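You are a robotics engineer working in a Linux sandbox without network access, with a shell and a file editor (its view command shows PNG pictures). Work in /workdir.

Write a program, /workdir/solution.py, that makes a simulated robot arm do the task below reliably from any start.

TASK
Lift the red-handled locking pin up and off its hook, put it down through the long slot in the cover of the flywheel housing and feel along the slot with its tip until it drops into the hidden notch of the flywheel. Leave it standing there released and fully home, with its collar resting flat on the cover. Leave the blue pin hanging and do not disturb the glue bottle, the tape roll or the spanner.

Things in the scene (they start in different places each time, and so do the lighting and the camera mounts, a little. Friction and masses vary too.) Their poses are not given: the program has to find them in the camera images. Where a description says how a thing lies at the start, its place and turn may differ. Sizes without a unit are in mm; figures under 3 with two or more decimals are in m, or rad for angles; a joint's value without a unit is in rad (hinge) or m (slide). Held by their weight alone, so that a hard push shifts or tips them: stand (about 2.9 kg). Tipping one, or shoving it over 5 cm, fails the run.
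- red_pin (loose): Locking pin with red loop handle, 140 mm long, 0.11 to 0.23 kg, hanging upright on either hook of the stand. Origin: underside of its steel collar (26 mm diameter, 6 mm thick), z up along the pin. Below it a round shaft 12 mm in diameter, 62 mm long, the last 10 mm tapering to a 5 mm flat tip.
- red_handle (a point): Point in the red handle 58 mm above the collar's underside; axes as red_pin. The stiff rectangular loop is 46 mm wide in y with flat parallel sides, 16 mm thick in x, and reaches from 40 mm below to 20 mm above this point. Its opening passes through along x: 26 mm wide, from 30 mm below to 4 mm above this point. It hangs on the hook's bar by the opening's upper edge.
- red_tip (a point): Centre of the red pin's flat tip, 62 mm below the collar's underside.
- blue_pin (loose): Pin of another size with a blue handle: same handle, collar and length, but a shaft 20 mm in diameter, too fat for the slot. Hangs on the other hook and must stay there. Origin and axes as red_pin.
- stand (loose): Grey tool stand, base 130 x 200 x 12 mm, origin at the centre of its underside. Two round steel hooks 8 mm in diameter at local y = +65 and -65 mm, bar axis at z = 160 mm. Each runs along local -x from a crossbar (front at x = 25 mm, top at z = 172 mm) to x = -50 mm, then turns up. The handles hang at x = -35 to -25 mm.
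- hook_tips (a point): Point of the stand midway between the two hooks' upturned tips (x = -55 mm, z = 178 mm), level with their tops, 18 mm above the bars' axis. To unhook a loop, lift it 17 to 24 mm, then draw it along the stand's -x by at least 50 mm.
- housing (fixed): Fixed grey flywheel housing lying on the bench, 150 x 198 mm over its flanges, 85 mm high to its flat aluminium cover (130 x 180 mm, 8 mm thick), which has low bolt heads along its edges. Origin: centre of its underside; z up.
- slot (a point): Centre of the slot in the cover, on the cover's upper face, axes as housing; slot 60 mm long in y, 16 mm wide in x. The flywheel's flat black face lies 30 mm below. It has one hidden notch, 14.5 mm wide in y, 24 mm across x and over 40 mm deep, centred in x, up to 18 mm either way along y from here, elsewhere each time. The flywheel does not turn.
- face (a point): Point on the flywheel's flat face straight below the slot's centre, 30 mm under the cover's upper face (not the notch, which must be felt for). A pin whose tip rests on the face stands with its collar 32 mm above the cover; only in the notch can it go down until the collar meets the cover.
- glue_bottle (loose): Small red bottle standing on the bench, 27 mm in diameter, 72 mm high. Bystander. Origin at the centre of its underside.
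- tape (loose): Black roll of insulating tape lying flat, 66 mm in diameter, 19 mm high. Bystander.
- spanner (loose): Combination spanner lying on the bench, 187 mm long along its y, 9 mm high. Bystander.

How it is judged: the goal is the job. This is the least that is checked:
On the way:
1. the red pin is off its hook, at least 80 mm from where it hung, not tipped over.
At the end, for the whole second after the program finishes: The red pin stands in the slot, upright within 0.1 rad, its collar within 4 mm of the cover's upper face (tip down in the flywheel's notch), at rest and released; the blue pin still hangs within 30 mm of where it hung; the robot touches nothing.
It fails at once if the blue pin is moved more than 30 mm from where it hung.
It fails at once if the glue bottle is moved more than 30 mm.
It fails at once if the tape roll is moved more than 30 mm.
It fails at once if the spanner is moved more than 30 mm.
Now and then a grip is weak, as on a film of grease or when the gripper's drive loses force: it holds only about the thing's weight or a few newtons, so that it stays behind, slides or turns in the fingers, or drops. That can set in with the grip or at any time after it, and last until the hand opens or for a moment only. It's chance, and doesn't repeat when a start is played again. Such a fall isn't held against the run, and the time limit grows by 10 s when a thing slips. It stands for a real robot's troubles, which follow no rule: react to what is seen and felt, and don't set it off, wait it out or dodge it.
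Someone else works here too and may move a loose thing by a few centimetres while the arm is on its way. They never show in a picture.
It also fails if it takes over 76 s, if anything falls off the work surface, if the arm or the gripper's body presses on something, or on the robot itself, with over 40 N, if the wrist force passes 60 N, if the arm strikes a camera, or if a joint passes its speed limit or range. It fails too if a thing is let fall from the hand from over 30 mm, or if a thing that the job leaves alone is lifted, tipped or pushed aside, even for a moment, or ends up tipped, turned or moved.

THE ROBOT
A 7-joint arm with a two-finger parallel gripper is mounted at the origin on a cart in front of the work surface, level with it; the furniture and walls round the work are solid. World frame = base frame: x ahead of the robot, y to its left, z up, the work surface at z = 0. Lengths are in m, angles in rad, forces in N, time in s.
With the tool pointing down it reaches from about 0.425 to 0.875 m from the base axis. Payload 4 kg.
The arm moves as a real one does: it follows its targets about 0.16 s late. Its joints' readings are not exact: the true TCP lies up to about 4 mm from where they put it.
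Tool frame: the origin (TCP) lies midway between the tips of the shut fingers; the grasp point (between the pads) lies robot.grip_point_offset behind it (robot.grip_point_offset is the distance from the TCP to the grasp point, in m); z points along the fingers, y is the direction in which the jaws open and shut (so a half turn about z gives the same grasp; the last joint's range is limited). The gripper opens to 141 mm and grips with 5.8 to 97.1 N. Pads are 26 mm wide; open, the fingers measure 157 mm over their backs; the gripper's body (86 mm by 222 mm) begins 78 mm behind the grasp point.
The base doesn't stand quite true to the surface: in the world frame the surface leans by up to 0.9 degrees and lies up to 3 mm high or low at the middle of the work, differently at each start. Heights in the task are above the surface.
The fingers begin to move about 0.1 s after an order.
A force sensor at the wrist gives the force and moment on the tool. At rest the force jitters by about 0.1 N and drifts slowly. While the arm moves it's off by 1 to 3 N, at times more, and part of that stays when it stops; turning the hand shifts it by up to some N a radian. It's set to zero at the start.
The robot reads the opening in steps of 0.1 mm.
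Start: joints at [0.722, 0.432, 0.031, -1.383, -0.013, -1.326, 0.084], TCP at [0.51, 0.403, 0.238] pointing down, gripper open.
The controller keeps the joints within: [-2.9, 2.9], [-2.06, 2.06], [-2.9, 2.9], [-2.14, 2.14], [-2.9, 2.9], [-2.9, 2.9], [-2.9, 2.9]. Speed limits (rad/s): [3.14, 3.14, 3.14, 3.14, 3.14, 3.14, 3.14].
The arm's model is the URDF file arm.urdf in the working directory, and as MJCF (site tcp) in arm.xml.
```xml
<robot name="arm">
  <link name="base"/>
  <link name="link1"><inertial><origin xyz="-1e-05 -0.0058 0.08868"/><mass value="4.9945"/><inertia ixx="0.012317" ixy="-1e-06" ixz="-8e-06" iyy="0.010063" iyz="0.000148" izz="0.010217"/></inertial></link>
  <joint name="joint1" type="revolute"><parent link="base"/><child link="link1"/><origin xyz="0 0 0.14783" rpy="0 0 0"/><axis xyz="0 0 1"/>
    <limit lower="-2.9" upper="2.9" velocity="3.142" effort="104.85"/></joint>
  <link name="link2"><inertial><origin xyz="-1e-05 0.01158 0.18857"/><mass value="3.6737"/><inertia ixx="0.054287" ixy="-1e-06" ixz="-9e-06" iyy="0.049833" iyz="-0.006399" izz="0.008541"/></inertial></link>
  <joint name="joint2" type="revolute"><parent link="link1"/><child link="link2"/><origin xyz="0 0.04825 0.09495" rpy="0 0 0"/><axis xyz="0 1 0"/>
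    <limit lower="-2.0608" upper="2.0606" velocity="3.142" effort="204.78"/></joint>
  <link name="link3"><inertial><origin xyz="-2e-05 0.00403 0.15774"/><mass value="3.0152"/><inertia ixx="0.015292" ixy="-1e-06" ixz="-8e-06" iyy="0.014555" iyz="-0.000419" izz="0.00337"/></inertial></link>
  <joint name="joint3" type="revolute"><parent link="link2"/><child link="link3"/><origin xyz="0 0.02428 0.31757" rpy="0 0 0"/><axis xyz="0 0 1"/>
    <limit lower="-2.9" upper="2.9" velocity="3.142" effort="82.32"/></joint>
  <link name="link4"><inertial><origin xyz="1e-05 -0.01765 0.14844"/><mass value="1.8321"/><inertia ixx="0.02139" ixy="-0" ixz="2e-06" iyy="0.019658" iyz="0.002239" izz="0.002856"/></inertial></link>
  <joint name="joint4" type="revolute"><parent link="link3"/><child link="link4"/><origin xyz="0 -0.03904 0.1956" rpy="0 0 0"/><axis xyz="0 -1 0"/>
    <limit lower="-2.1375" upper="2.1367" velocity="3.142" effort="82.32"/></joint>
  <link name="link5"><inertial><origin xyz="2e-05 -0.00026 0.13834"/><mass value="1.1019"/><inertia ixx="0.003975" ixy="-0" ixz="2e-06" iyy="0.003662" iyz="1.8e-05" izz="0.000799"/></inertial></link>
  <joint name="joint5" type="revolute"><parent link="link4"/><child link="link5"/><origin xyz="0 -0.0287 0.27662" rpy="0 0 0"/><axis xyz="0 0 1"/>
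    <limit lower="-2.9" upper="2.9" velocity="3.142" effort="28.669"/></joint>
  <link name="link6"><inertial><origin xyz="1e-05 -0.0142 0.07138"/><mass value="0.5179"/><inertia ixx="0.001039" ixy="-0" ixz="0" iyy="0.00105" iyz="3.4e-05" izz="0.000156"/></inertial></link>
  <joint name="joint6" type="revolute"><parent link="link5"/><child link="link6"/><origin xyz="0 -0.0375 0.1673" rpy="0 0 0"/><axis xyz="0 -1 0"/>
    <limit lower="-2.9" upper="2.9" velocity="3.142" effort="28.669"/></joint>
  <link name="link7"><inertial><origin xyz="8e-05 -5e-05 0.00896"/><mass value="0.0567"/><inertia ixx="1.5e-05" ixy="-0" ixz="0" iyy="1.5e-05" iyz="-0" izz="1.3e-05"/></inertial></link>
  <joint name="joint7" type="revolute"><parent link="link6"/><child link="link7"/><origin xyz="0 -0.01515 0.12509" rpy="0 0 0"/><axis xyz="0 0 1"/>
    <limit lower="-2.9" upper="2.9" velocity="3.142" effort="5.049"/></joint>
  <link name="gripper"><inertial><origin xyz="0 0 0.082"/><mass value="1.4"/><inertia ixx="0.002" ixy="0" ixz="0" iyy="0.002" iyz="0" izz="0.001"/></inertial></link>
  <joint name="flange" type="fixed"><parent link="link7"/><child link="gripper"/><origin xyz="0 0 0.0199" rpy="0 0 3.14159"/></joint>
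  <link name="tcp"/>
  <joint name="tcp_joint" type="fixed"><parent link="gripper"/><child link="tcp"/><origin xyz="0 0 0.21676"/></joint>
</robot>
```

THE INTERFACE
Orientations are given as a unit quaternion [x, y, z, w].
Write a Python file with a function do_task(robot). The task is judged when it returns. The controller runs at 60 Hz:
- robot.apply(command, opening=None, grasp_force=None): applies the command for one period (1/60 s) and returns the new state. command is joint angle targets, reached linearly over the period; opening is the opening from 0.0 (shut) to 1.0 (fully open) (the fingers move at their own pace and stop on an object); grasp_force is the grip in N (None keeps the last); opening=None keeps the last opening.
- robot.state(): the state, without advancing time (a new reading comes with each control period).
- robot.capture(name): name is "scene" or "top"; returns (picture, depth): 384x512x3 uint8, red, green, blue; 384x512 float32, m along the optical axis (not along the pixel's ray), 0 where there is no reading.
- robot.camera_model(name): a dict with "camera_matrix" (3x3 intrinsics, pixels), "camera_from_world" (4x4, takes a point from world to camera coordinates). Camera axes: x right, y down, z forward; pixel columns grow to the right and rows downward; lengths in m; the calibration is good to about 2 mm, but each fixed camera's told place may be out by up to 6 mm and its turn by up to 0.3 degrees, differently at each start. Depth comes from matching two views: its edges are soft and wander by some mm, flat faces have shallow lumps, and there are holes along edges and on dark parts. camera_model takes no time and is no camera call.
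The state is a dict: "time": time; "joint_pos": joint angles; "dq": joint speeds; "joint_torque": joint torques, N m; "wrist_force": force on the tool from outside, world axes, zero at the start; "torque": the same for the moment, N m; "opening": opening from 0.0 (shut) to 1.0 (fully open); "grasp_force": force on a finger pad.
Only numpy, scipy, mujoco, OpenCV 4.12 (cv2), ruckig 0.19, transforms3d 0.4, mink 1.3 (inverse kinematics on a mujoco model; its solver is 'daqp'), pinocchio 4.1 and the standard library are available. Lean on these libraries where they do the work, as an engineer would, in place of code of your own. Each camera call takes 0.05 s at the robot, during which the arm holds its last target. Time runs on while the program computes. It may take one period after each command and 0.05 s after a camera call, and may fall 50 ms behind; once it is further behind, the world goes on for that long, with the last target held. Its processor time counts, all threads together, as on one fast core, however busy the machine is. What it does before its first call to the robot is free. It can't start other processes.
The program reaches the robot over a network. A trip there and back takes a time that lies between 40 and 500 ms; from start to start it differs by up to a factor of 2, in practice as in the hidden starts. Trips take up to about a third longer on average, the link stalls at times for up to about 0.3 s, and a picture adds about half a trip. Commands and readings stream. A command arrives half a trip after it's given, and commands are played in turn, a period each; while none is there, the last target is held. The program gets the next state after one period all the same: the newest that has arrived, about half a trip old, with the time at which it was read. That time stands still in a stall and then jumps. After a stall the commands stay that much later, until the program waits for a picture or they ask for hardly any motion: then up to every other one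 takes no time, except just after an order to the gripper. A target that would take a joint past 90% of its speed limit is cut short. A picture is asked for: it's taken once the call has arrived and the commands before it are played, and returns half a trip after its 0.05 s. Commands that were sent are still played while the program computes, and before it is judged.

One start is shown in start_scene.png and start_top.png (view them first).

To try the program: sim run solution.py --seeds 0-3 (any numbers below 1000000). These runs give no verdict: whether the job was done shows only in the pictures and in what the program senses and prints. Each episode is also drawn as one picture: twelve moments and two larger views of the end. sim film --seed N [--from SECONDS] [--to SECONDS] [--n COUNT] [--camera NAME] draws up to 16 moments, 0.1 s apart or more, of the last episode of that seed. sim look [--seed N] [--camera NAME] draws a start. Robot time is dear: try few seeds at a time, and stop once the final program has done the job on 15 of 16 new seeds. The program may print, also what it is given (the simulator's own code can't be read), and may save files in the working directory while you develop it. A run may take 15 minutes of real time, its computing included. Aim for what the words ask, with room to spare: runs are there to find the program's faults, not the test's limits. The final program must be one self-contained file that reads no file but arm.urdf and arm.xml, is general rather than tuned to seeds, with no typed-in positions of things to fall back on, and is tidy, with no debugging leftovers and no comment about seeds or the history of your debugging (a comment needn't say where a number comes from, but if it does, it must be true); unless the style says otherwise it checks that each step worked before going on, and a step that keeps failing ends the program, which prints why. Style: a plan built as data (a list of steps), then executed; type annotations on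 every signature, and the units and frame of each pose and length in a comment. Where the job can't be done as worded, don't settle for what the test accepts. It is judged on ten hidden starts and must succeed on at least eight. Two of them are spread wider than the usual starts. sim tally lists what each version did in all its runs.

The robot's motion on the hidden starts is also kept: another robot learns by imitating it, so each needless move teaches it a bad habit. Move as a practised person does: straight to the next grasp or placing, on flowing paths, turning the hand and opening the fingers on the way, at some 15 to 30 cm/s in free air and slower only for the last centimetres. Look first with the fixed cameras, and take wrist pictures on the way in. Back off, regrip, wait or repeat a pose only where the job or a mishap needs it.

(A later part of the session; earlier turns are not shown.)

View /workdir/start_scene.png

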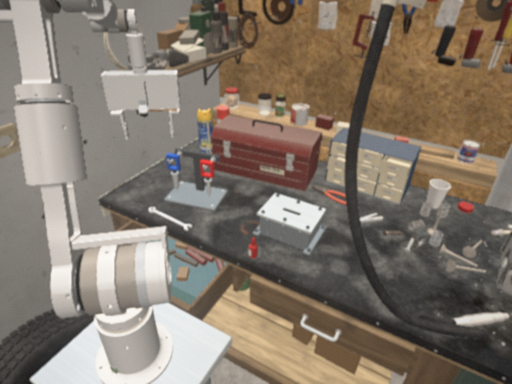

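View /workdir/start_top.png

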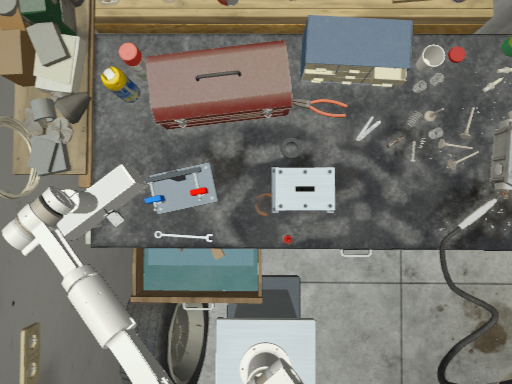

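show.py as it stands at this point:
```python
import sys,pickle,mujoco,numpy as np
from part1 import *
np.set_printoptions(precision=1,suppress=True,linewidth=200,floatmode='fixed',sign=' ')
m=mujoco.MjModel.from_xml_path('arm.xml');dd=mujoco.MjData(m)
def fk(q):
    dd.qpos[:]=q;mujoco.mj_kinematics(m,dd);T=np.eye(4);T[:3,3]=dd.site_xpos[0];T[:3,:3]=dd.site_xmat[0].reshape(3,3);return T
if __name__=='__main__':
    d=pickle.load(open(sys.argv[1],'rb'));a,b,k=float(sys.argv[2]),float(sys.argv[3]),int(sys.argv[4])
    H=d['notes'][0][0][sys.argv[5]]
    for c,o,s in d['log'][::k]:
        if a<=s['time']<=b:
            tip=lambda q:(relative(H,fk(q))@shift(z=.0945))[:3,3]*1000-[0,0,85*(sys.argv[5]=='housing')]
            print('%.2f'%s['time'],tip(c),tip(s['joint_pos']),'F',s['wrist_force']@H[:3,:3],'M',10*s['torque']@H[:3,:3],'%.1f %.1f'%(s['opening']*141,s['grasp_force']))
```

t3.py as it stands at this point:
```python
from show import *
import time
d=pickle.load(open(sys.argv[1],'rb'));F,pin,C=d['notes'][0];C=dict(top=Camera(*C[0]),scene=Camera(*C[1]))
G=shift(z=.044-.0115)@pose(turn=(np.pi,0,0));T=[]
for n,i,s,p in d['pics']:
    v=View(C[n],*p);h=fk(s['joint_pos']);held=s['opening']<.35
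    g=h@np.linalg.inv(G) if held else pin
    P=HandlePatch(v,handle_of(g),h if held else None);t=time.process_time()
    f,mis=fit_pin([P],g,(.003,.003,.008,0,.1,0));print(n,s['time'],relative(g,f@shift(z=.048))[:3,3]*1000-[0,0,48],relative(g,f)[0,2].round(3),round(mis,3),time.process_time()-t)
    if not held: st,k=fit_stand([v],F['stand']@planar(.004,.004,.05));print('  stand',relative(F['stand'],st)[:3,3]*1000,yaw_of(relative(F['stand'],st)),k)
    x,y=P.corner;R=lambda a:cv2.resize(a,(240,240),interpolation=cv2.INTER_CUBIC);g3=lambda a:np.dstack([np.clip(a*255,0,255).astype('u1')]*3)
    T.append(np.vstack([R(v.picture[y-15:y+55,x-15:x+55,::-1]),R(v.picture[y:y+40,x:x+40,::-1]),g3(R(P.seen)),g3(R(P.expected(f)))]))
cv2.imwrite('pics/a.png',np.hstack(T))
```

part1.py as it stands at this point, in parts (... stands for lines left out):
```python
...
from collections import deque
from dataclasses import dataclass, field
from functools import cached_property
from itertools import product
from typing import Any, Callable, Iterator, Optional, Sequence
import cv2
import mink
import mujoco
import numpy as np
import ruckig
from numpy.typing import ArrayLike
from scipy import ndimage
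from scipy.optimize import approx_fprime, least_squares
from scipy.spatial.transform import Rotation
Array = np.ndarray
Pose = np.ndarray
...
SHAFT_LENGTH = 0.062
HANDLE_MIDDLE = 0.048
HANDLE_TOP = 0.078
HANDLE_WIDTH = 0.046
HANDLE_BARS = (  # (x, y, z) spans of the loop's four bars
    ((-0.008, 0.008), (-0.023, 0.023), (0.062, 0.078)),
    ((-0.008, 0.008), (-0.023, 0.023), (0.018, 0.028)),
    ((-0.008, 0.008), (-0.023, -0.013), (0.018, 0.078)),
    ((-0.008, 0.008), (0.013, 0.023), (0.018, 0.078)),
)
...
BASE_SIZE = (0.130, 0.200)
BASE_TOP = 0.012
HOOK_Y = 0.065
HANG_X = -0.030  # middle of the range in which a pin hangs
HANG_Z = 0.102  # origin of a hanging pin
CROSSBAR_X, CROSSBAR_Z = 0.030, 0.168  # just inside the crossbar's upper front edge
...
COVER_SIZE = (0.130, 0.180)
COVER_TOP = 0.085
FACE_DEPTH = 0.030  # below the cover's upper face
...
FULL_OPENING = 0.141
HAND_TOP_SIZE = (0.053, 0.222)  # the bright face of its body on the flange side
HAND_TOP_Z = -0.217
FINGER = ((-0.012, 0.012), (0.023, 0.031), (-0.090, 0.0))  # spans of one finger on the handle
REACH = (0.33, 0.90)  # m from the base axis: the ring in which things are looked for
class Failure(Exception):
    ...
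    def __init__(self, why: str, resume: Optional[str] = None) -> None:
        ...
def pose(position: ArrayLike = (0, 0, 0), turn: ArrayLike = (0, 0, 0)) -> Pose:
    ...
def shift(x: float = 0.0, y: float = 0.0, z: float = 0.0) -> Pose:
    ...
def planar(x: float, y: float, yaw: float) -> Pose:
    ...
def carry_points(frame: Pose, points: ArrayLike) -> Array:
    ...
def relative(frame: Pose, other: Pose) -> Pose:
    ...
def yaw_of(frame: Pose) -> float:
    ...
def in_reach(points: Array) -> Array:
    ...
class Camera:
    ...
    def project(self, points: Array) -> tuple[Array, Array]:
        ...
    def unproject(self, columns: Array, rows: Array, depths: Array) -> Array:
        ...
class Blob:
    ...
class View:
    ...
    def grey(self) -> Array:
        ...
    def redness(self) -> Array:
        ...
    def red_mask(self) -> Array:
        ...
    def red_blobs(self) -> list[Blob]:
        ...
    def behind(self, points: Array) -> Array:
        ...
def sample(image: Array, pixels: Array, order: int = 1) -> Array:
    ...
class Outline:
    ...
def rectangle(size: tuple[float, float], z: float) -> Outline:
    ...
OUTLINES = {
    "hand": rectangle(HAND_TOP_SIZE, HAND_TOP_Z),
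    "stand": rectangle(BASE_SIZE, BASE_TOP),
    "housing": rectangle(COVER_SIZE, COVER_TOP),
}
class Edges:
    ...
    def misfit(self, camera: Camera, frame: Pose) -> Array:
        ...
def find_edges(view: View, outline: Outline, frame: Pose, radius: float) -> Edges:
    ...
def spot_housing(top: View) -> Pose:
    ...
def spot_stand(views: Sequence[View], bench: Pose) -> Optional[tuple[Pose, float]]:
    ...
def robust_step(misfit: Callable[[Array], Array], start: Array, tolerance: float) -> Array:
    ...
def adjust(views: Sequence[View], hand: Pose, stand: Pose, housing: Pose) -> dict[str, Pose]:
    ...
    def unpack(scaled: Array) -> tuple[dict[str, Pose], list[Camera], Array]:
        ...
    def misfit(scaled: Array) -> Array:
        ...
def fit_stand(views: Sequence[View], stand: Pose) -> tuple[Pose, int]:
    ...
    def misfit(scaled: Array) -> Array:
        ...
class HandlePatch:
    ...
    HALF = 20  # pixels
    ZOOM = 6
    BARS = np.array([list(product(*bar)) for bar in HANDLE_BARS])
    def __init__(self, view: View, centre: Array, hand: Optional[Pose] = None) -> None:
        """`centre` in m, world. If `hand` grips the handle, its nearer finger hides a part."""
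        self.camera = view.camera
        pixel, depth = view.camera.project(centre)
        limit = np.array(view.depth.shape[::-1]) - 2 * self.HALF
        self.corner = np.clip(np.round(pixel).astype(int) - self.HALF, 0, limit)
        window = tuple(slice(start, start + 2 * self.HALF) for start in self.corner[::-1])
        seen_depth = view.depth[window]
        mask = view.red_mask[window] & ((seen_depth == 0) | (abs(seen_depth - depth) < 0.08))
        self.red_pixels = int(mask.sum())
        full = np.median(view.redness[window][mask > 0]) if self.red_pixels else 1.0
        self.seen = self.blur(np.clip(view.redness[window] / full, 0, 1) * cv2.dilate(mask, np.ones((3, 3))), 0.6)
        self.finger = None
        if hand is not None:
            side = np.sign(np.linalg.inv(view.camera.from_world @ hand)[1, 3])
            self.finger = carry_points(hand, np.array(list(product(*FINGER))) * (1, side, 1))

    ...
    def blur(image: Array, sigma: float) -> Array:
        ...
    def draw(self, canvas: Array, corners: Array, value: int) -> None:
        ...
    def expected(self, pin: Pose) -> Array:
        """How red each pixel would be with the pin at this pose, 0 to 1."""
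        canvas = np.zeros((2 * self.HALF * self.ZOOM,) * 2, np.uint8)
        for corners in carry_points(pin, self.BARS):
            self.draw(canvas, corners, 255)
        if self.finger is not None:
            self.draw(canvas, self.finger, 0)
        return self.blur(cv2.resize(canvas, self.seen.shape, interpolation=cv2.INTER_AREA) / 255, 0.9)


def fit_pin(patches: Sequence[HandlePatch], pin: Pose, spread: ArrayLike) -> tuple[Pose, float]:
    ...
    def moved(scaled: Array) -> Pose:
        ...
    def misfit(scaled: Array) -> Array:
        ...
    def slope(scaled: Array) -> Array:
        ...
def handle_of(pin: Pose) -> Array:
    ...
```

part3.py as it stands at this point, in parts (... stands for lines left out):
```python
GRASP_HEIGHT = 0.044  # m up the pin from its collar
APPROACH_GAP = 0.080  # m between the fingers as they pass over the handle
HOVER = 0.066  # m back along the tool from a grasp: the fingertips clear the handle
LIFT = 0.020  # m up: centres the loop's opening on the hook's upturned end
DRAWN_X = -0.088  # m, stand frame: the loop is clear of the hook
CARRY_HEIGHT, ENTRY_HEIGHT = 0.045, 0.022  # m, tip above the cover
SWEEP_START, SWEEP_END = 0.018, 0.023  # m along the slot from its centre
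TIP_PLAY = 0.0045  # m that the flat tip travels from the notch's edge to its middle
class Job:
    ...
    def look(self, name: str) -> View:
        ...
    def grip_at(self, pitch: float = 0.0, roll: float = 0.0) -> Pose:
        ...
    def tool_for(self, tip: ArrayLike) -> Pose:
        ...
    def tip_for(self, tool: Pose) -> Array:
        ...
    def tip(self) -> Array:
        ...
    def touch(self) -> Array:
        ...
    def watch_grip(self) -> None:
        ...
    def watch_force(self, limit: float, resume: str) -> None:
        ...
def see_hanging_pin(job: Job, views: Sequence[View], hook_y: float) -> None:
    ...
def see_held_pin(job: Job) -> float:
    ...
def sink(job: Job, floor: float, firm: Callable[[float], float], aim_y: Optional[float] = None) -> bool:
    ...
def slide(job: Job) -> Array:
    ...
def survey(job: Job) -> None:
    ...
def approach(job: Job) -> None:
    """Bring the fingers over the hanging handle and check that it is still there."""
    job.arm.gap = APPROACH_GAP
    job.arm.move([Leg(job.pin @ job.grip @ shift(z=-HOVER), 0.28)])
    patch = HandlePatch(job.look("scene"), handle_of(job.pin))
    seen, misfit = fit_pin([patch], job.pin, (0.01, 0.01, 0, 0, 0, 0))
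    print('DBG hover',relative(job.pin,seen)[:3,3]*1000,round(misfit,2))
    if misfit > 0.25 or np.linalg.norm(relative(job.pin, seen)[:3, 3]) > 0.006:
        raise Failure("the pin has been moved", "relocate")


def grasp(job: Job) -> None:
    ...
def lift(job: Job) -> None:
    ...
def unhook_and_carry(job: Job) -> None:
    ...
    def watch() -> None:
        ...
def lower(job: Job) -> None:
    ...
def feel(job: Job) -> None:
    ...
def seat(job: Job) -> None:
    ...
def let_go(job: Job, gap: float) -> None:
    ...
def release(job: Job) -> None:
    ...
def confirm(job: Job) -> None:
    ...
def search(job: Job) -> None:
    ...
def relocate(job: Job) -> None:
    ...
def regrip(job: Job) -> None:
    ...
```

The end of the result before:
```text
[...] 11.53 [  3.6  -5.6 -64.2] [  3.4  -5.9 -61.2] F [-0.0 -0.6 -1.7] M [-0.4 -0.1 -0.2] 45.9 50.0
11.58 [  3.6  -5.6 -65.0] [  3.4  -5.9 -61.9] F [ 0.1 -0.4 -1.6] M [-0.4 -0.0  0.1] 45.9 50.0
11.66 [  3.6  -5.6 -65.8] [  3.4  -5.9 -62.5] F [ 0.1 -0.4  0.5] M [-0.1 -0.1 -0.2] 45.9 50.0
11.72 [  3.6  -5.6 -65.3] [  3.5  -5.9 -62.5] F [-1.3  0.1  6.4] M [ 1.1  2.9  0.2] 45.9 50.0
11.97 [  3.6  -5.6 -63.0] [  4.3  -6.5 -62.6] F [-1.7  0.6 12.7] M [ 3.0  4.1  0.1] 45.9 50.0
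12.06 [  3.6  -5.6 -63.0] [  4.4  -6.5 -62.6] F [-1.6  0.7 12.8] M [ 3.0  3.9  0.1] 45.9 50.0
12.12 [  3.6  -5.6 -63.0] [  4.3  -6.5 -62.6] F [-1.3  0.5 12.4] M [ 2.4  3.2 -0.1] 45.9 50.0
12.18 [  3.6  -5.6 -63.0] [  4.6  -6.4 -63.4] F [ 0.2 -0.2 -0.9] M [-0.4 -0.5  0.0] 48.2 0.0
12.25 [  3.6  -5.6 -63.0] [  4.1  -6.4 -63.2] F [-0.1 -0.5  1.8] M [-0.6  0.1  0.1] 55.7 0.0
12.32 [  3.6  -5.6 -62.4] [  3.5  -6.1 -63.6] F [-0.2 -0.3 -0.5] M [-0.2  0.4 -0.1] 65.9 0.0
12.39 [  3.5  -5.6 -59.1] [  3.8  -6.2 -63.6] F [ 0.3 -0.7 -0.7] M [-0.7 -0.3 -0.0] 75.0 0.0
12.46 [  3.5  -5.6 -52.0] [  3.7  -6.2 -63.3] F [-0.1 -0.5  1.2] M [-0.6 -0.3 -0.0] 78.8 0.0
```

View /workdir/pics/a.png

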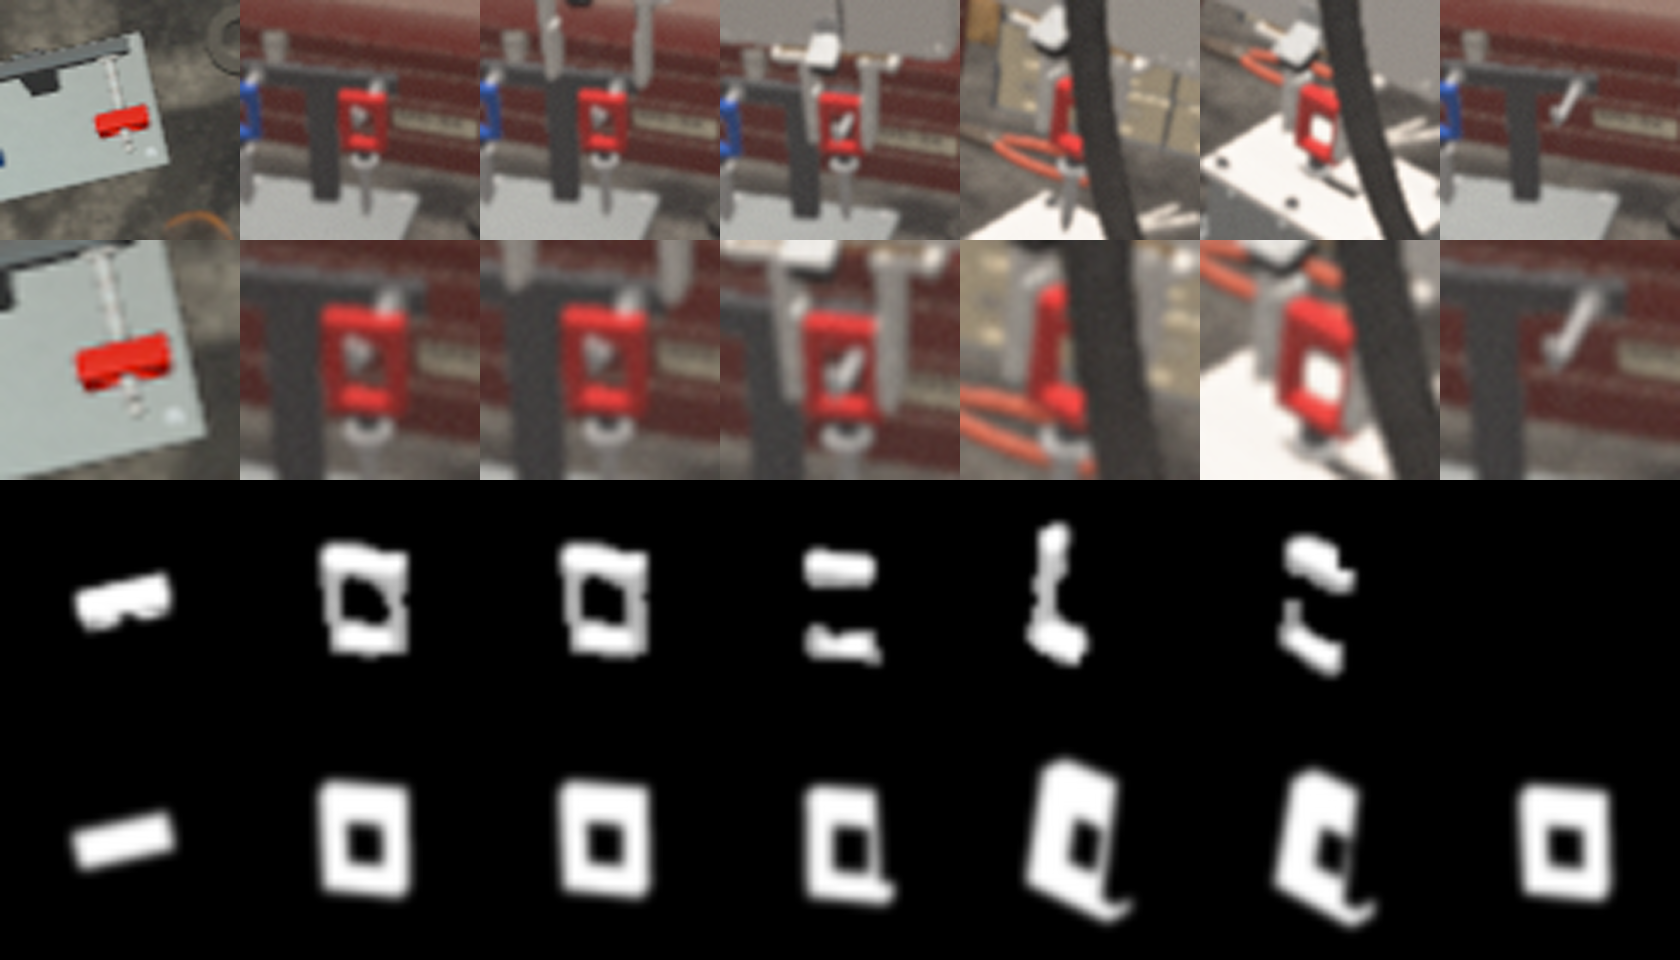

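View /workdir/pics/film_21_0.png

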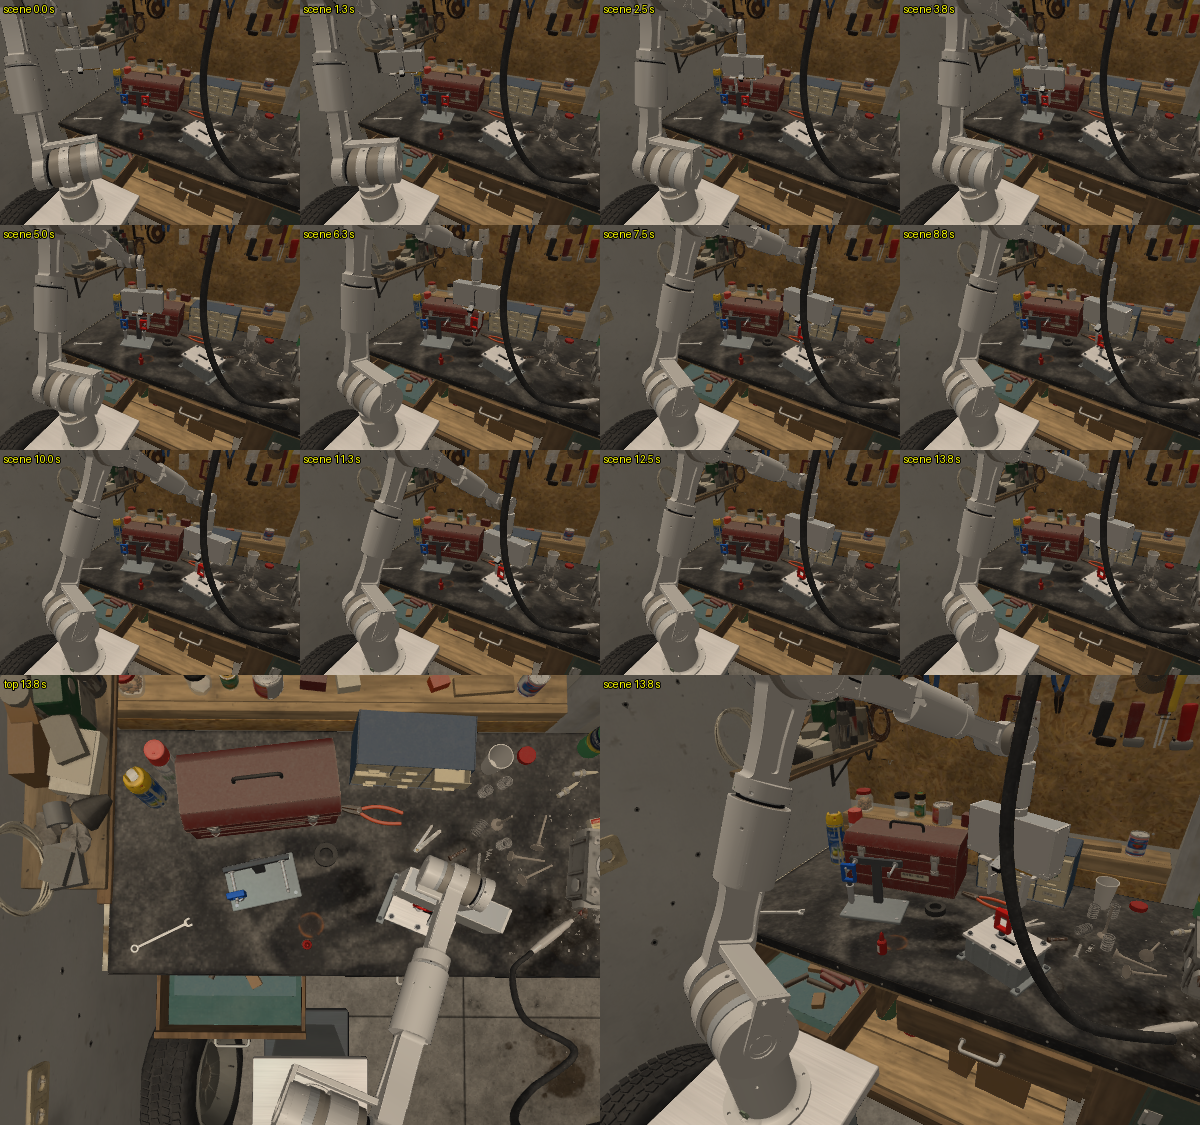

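```bash
cd /workdir; cat > t4.py <<'E'
from show import *
import glob
G=shift(z=.044-.0115)@pose(turn=(np.pi,0,0));R_=[];T=[]
for fn in sorted(glob.glob('data/r_*')):
  d=pickle.load(open(fn,'rb'))
  if not d['notes']: continue
  F,pin,C=d['notes'][0]
  for n,i,s,p in d['pics']:
    if n=='top' or not .3<s['opening']<.35: continue
    v=View(Camera(*C[1]),*p);h=fk(s['joint_pos']);g=h@np.linalg.inv(G)
    P=HandlePatch(v,handle_of(g),h);f,mis=fit_pin([P],g,(.002,.002,.02,0,.2,0));c=relative(g,f)
    R_.append([*(handle_of(c)*1000-[0,0,48]),c[0,2]*100,mis*100])
    x,y=P.corner;R=lambda a:cv2.resize(a,(160,160),interpolation=cv2.INTER_CUBIC);g3=lambda a:np.dstack([np.clip(a*255,0,255).astype('u1')]*3)
    T.append(np.vstack([R(v.picture[y:y+40,x:x+40,::-1]),g3(R(v.depth[y:y+40,x:x+40]/1.6)),g3(R(P.seen)),g3(R(P.expected(f)))]))
R_=np.array(R_);o=np.argsort(-R_[:,4])[:12];print(R_[o]);print(np.median(R_,0),R_.std(0),R_.min(0),R_.max(0));cv2.imwrite('pics/a.png',np.hstack([T[i] for i in o]))
E
python t4.py | tail -1; python - <<'E'
s=open('part1.py').read()
a=s.index("        seen_depth = view.depth[window]");b=s.index("        self.finger = None")
s=s[:a]+'''        seen_depth, redness = view.depth[window], view.redness[window]
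        near = (seen_depth == 0) | (abs(seen_depth - depth) < 0.08)
        core = (view.red_mask[window] > 0) & near
        self.red_pixels = int(core.sum())
        full = np.median(redness[core]) if self.red_pixels else np.inf
        red = ndimage.binary_dilation(near & (redness > 0.55 * full))
        hidden = (seen_depth > 0) & (seen_depth < depth - 0.08)
        self.visible = ~ndimage.binary_dilation(ndimage.binary_dilation(hidden, iterations=3, mask=~core))
        self.seen = self.blur(np.clip(redness / full, 0, 1) * red, 0.6) * self.visible
'''+s[b:]
s=s.replace("        return self.blur(cv2.resize(canvas, self.seen.shape, interpolation=cv2.INTER_AREA) / 255, 0.9)","        covered = cv2.resize(canvas, self.seen.shape, interpolation=cv2.INTER_AREA) / 255\n        return self.blur(covered, 0.9) * self.visible")
open('part1.py','w').write(s)
s=open('part3.py').read()
s=s.replace("(0.01, 0.01, 0, 0, 0, 0)","(0.008, 0.008, 0.002, 0, 0, 0)").replace("[:3, 3]) > 0.006","[:3, 3]) > 0.007")
open('part3.py','w').write(s)
E
python t4.py;cat part1.py part2.py part3.py part4.py rec.py > dev.py; sim run dev.py --seeds 4-13 | grep -v drawn
```

View /workdir/pics/a.png

```text
[ 1.7 -0.7  0.1  7.8 12.4] [ 1.1  1.6  1.0  8.0  8.6] [ 0.4 -3.7 -0.9  2.2  3.0] [  3.9   2.5   2.9  34.5  34.6]
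[[ 2.4 -1.5  0.7  5.0 17.7]
 [ 3.6 -1.8  0.1 12.9 14.9]
 [ 1.3 -1.1  0.6  5.2 12.7]
 [ 1.7 -1.6  1.5  3.2 12.1]
 [ 1.9 -0.6 -1.2  4.8 11.9]
 [ 0.9 -2.3 -1.2 18.7  8.8]
 [ 1.0  0.5  2.8  2.1  7.7]
 [ 1.0 -1.6 -1.4  3.7  4.2]
 [ 1.0  2.5  1.2  5.2  3.4]
 [ 0.6  0.4  0.5 10.8  3.4]
 [ 2.0 -1.6  1.8  8.1  3.2]
 [ 0.1  0.4  1.1  9.3  2.0]]
[ 1.2 -1.3  0.6  5.2  8.3] [ 0.9  1.3  1.2  4.6  5.1] [ 0.1 -2.3 -1.4  2.1  2.0] [  3.6   2.5   2.8  18.7  17.7]
seed 4: ran (17.22 s, 0.38 s of it while the program computed)
  peaks (forces smoothed over 0.04 s; joint_speed as a share of its limit): {'wrist_N': 23.36, 'joint_speed': 0.31}
  printed:
    DBG hang [-27.7  67.5 103.4] 0.16
    DBG hover [ 7.   5.9 -1.9] 0.19
    Step 'approach': the pin has been moved; going on with 'relocate'.
    DBG t 1.3833
    DBG reloc 168
    DBG hang [-21.   72.3 102.1] 0.21
    DBG hover [ 2.6  2.8 -1.8] 0.2
    DBG grasp 3.40 0.0459 49.9 [0.2 0.6 0.5]
    DBG held 4.21 [ 2.6 -2.1 15.6] lean -0.87 misfit 0.26 -> 0.25 67
    DBG held 7.66 [0.2 1.5 0. ] lean 0.09 misfit 0.14 -> 0.14 113
    DBG lower 8.82 True [ 0.9 17.8 -4.8] [-0.1  0.5 14.4]
    DBG lower 11.18 True [  9.1  14.4 -34.8] [ 0.5 -0.1  7.2]
    DBG feel 13.23 [  8.7   0.6 -35.1] False [  9.7  -6.4 -42. ] [-0.3  0.4  0.3]
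    DBG seat 14.42 True [ 10.3  -3.8 -66.4] [-0.5  0.2  8. ]
    DBG held 14.55 [ 2.9 -2.3 20.1] lean -0.84 misfit 0.27 -> 0.23 77
    DBG home [2.6 2.9 2. ] 0.2
    The pin is home in the notch and released.
    data/r_784816.pkl
seed 5: ran (16.92 s, 0.23 s of it while the program computed)
  peaks (forces smoothed over 0.04 s; joint_speed as a share of its limit): {'wrist_N': 27.45, 'joint_speed': 0.23}
  printed:
    DBG hang [-31.6  65.5 103.4] 0.11
    DBG hover [ 7.7  5.1 -2.5] 0.12
    Step 'approach': the pin has been moved; going on with 'relocate'.
    DBG t 1.6583
    DBG reloc 174
    DBG hang [-25.5  68.8 102.1] 0.11
    DBG hover [ 2.6  2.2 -1.5] 0.11
    DBG grasp 3.68 0.046 49.8 [ 0.2 -0.6  0.2]
    DBG held 4.44 [-0.2  1.2 -0.4] lean 0.10 misfit 0.12 -> 0.11 101
    DBG held 7.40 [-0.6  2.6  1.6] lean 0.03 misfit 0.04 -> 0.03 206
    DBG lower 8.44 True [ 0.3 17.9 -4.5] [-0.4  1.9 15.4]
    DBG lower 10.96 True [  8.   14.1 -34.5] [-0.   1.2  9.2]
    DBG feel 12.75 [  7.3  -0.6 -34.8] False [  8.7  -5.2 -42.3] [0.2 0.7 0.1]
    DBG seat 13.92 True [  7.8  -5.4 -66.4] [0.4 1.3 8.5]
    DBG held 14.07 [ 3.   2.  -1.8] lean 0.13 misfit 0.16 -> 0.16 143
    DBG home [ 4.6  2.8 -1.6] 0.13
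    The pin is home in the notch and released.
    data/r_140214.pkl
seed 6: ran (14.82 s, 0.33 s of it while the program computed)
  peaks (forces smoothed over 0.04 s; joint_speed as a share of its limit): {'wrist_N': 17.65, 'joint_speed': 0.21}
  printed:
    DBG hang [-24.5  67.  103.3] 0.13
    DBG hover [ 5.3  2.7 -0.6] 0.16
    DBG grasp 2.99 0.0459 50.0 [ 0.2  0.3 -0.4]
    DBG held 3.72 [ 2.7 -2.1  0.6] lean 0.03 misfit 0.21 -> 0.21 68
    DBG held 6.92 [ 2.8 -1.7  1.9] lean 0.09 misfit 0.14 -> 0.12 128
    DBG lower 8.88 True [  0.2  18.  -31. ] [-0.3  0.2  5.5]
    DBG feel 10.85 [  0.2   8.5 -31.2] False [  0.3   3.3 -42.3] [-0.1 -0.2 -0.1]
    DBG seat 11.77 True [  0.2   4.2 -62.9] [-0.6  0.1  9.6]
    DBG held 11.97 [ 3.7 -3.5  1.3] lean 0.10 misfit 0.24 -> 0.22 93
    DBG home [ 4.2  3.2 -1.2] 0.26
    The pin is home in the notch and released.
    data/r_907193.pkl
seed 7: stopped at 1.24 s: the arm or the gripper's body pressed on something with over 40 N (gripper body/arm wrist3 on side_shelf_c0) (1.24 s, 0.06 s of it while the program computed)
  peaks (forces smoothed over 0.04 s; joint_speed as a share of its limit): {'wrist_N': 45.51, 'joint_speed': 0.31}
  printed:
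    DBG hang [-31.8  65.3 103.7] 0.11
seed 8: ran (15.07 s, 0.44 s of it while the program computed)
  peaks (forces smoothed over 0.04 s; joint_speed as a share of its limit): {'wrist_N': 18.95, 'joint_speed': 0.24}
  printed:
    DBG hang [-30.3  65.3 103.7] 0.16
    DBG hover [ 5.8  2.7 -1.1] 0.21
    DBG grasp 2.62 0.0459 50.0 [-0.3  0.1  0.9]
    DBG held 3.43 [ 3.5 -2.5 -0.9] lean 0.13 misfit 0.23 -> 0.22 74
    DBG held 6.67 [ 1.9 -6.1  3. ] lean 0.10 misfit 0.20 -> 0.17 115
    DBG lower 8.74 True [  1.   18.5 -31.4] [0.7 1.4 6.7]
    DBG feel 10.91 [  0.7   0.1 -31.6] False [  4.1  -5.9 -42.1] [ 0.3 -0.   0.2]
    DBG seat 12.07 True [  3.3  -4.6 -63.2] [0.2 0.2 8.1]
    DBG held 12.32 [ 0.6 -3.4 25.5] lean -0.99 misfit 0.25 -> 0.21 75
    DBG home [0.5 0.4 3.6] 0.25
    The pin is home in the notch and released.
    data/r_695048.pkl
seed 9: ran (13.19 s, 0.05 s of it while the program computed)
  peaks (forces smoothed over 0.04 s; joint_speed as a share of its limit): {'wrist_N': 14.67, 'joint_speed': 0.17}
  printed:
    DBG hang [-27.2 -64.8 103.5] 0.04
    DBG hover [ 3.6  0.9 -0. ] 0.02
    DBG grasp 3.41 0.0459 50.0 [-0.4  2.2  0.1]
    DBG held 4.11 [ 1.2 -0.6 -3. ] lean 0.14 misfit 0.06 -> 0.04 118
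    DBG held 7.21 [0.1 0.  0.1] lean -0.07 misfit 0.07 -> 0.07 66
    DBG lower 9.62 False [  2.4  15.6 -42.4] [ 1.  -1.1  1. ]
    DBG seat 10.41 True [  4.8  15.6 -61.4] [-1.1 -0.9 10.5]
    DBG held 10.57 [ 2.1  1.8 -2.1] lean 0.06 misfit 0.09 -> 0.08 129
    DBG home [ 0.  -1.   3.4] 0.09
    The pin is home in the notch and released.
    data/r_102832.pkl
seed 10: ran (15.7 s, 0.06 s of it while the program computed)
  peaks (forces smoothed over 0.04 s; joint_speed as a share of its limit): {'wrist_N': 12.56, 'joint_speed': 0.16}
  printed:
    DBG hang [-28.  -68.  103.4] 0.03
    DBG hover [ 2.  -0.4  1.1] 0.01
    DBG grasp 3.33 0.0459 49.9 [ 0.1 -0.  -0.3]
    DBG held 4.00 [ 0.2  0.6 -1.1] lean 0.03 misfit 0.02 -> 0.02 95
    DBG held 7.30 [ 0.2 -0.5  1.7] lean 0.04 misfit 0.09 -> 0.09 57
    DBG lower 9.18 True [  3.4  16.7 -31.3] [ 2.4 -0.1  8.6]
    DBG feel 11.94 [  3.8 -11.2 -31.5] False [  7.7 -16.6 -42.6] [-0.2 -1.2 -0.2]
    DBG seat 12.84 True [  7.  -16.9 -63.1] [-1.7  0.8  9.7]
    DBG held 12.96 [-0.1  0.3 -1.8] lean -0.11 misfit 0.02 -> 0.01 34
    DBG home [0.5 0.1 3.3] 0.02
    The pin is home in the notch and released.
    data/r_476225.pkl
seed 11: ran (12.84 s)
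  peaks (forces smoothed over 0.04 s; joint_speed as a share of its limit): {'wrist_N': 10.96, 'joint_speed': 0.24}
  printed:
    DBG hang [-29.7 -65.  102.5] 0.05
    DBG hover [ 2.2  4.2 -1.6] 0.06
    DBG grasp 3.37 0.0459 50.0 [-0.4  0.7  0.2]
    DBG held 4.22 [ 2.5 -1.   1.4] lean -0.02 misfit 0.12 -> 0.11 28
    DBG held 6.82 [ 2.8 -0.6 -0. ] lean 0.03 misfit 0.03 -> 0.03 119
    DBG lower 9.22 False [  0.   16.2 -42.2] [ 0.7 -1.5  0.7]
    DBG seat 10.03 True [  0.1  15.5 -62. ] [-0.5 -0.6  7.2]
    DBG held 10.21 [ 3.2  0.8 -0.8] lean 0.05 misfit 0.11 -> 0.10 90
    DBG home [ 2.   3.6 -1.2] 0.05
    The pin is home in the notch and released.
    data/r_203258.pkl
seed 12: ran (18.36 s, 0.43 s of it while the program computed)
  peaks (forces smoothed over 0.04 s; joint_speed as a share of its limit): {'wrist_N': 26.16, 'joint_speed': 0.4}
  printed:
    DBG hang [-30.3 -63.9 102.5] 0.17
    DBG hover [ 2.3  9.3 -2.7] 0.16
    Step 'approach': the pin has been moved; going on with 'relocate'.
    DBG t 1.8
    DBG reloc 146
    DBG hang [-29.1 -60.6 102. ] 0.16
    DBG hover [ 2.   7.7 -2.4] 0.13
    Step 'approach': the pin has been moved; going on with 'relocate'.
    DBG t 2.45
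    DBG reloc 141
    DBG hang [-29.3 -60.9 102. ] 0.13
    DBG hover [ 1.1  4.4 -1.6] 0.12
    DBG grasp 4.38 0.0459 49.9 [-0.3 -0.3  0.9]
    DBG held 5.03 [ 0.9 -0.1 43.3] lean -0.17 misfit 1.00 -> 1.00 0
    DBG held 9.04 [ 1.2 -2.7  6.6] lean 0.09 misfit 0.22 -> 0.16 100
    DBG lower 11.25 True [  0.7  17.8 -32.9] [-0.4  0.1  4.3]
    DBG feel 12.48 [ -0.6  11.8 -33.4] True [  1.2   7.2 -39.3] [-1.4  1.7 19.2]
    DBG feel 14.08 [ -0.1  -5.7 -39.2] False [  0.  -10.4 -42.3] [3.9 0.1 0.9]
    DBG seat 15.50 False [  3.9 -10.  -70.2] [-0.1  0.4 -0.2]
    DBG held 15.68 [ 3.3 -3.3  9.9] lean 0.15 misfit 0.41 -> 0.27 61
    DBG home [ 1.8 -4.9  6. ] 0.22
    The pin is home in the notch and released.
    data/r_262991.pkl
seed 13: ran (13.08 s, 0.13 s of it while the program computed)
  peaks (forces smoothed over 0.04 s; joint_speed as a share of its limit): {'wrist_N': 12.69, 'joint_speed': 0.27}
  printed:
    DBG hang [-27.8 -64.  103.6] 0.09
    DBG hover [ 4.8  4.6 -1.2] 0.08
    DBG grasp 2.94 0.0459 50.0 [-0.   0.6  0.7]
    DBG held 3.64 [ 2.7 -0.8  0.8] lean 0.03 misfit 0.16 -> 0.15 82
    DBG held 6.97 [0.7 1.2 4.3] lean 0.03 misfit 0.10 -> 0.07 138
    DBG lower 9.38 False [ -0.   17.1 -42.4] [-0.5 -0.3  0.2]
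    DBG seat 10.28 True [  0.   17.  -62.8] [-0.2  0.1  8.1]
    DBG held 10.45 [ 1.7 -1.1  2.4] lean 0.10 misfit 0.10 -> 0.07 118
    DBG home [1.6 1.9 1.6] 0.06
    The pin is home in the notch and released.
    data/r_019795.pkl
10 run
```

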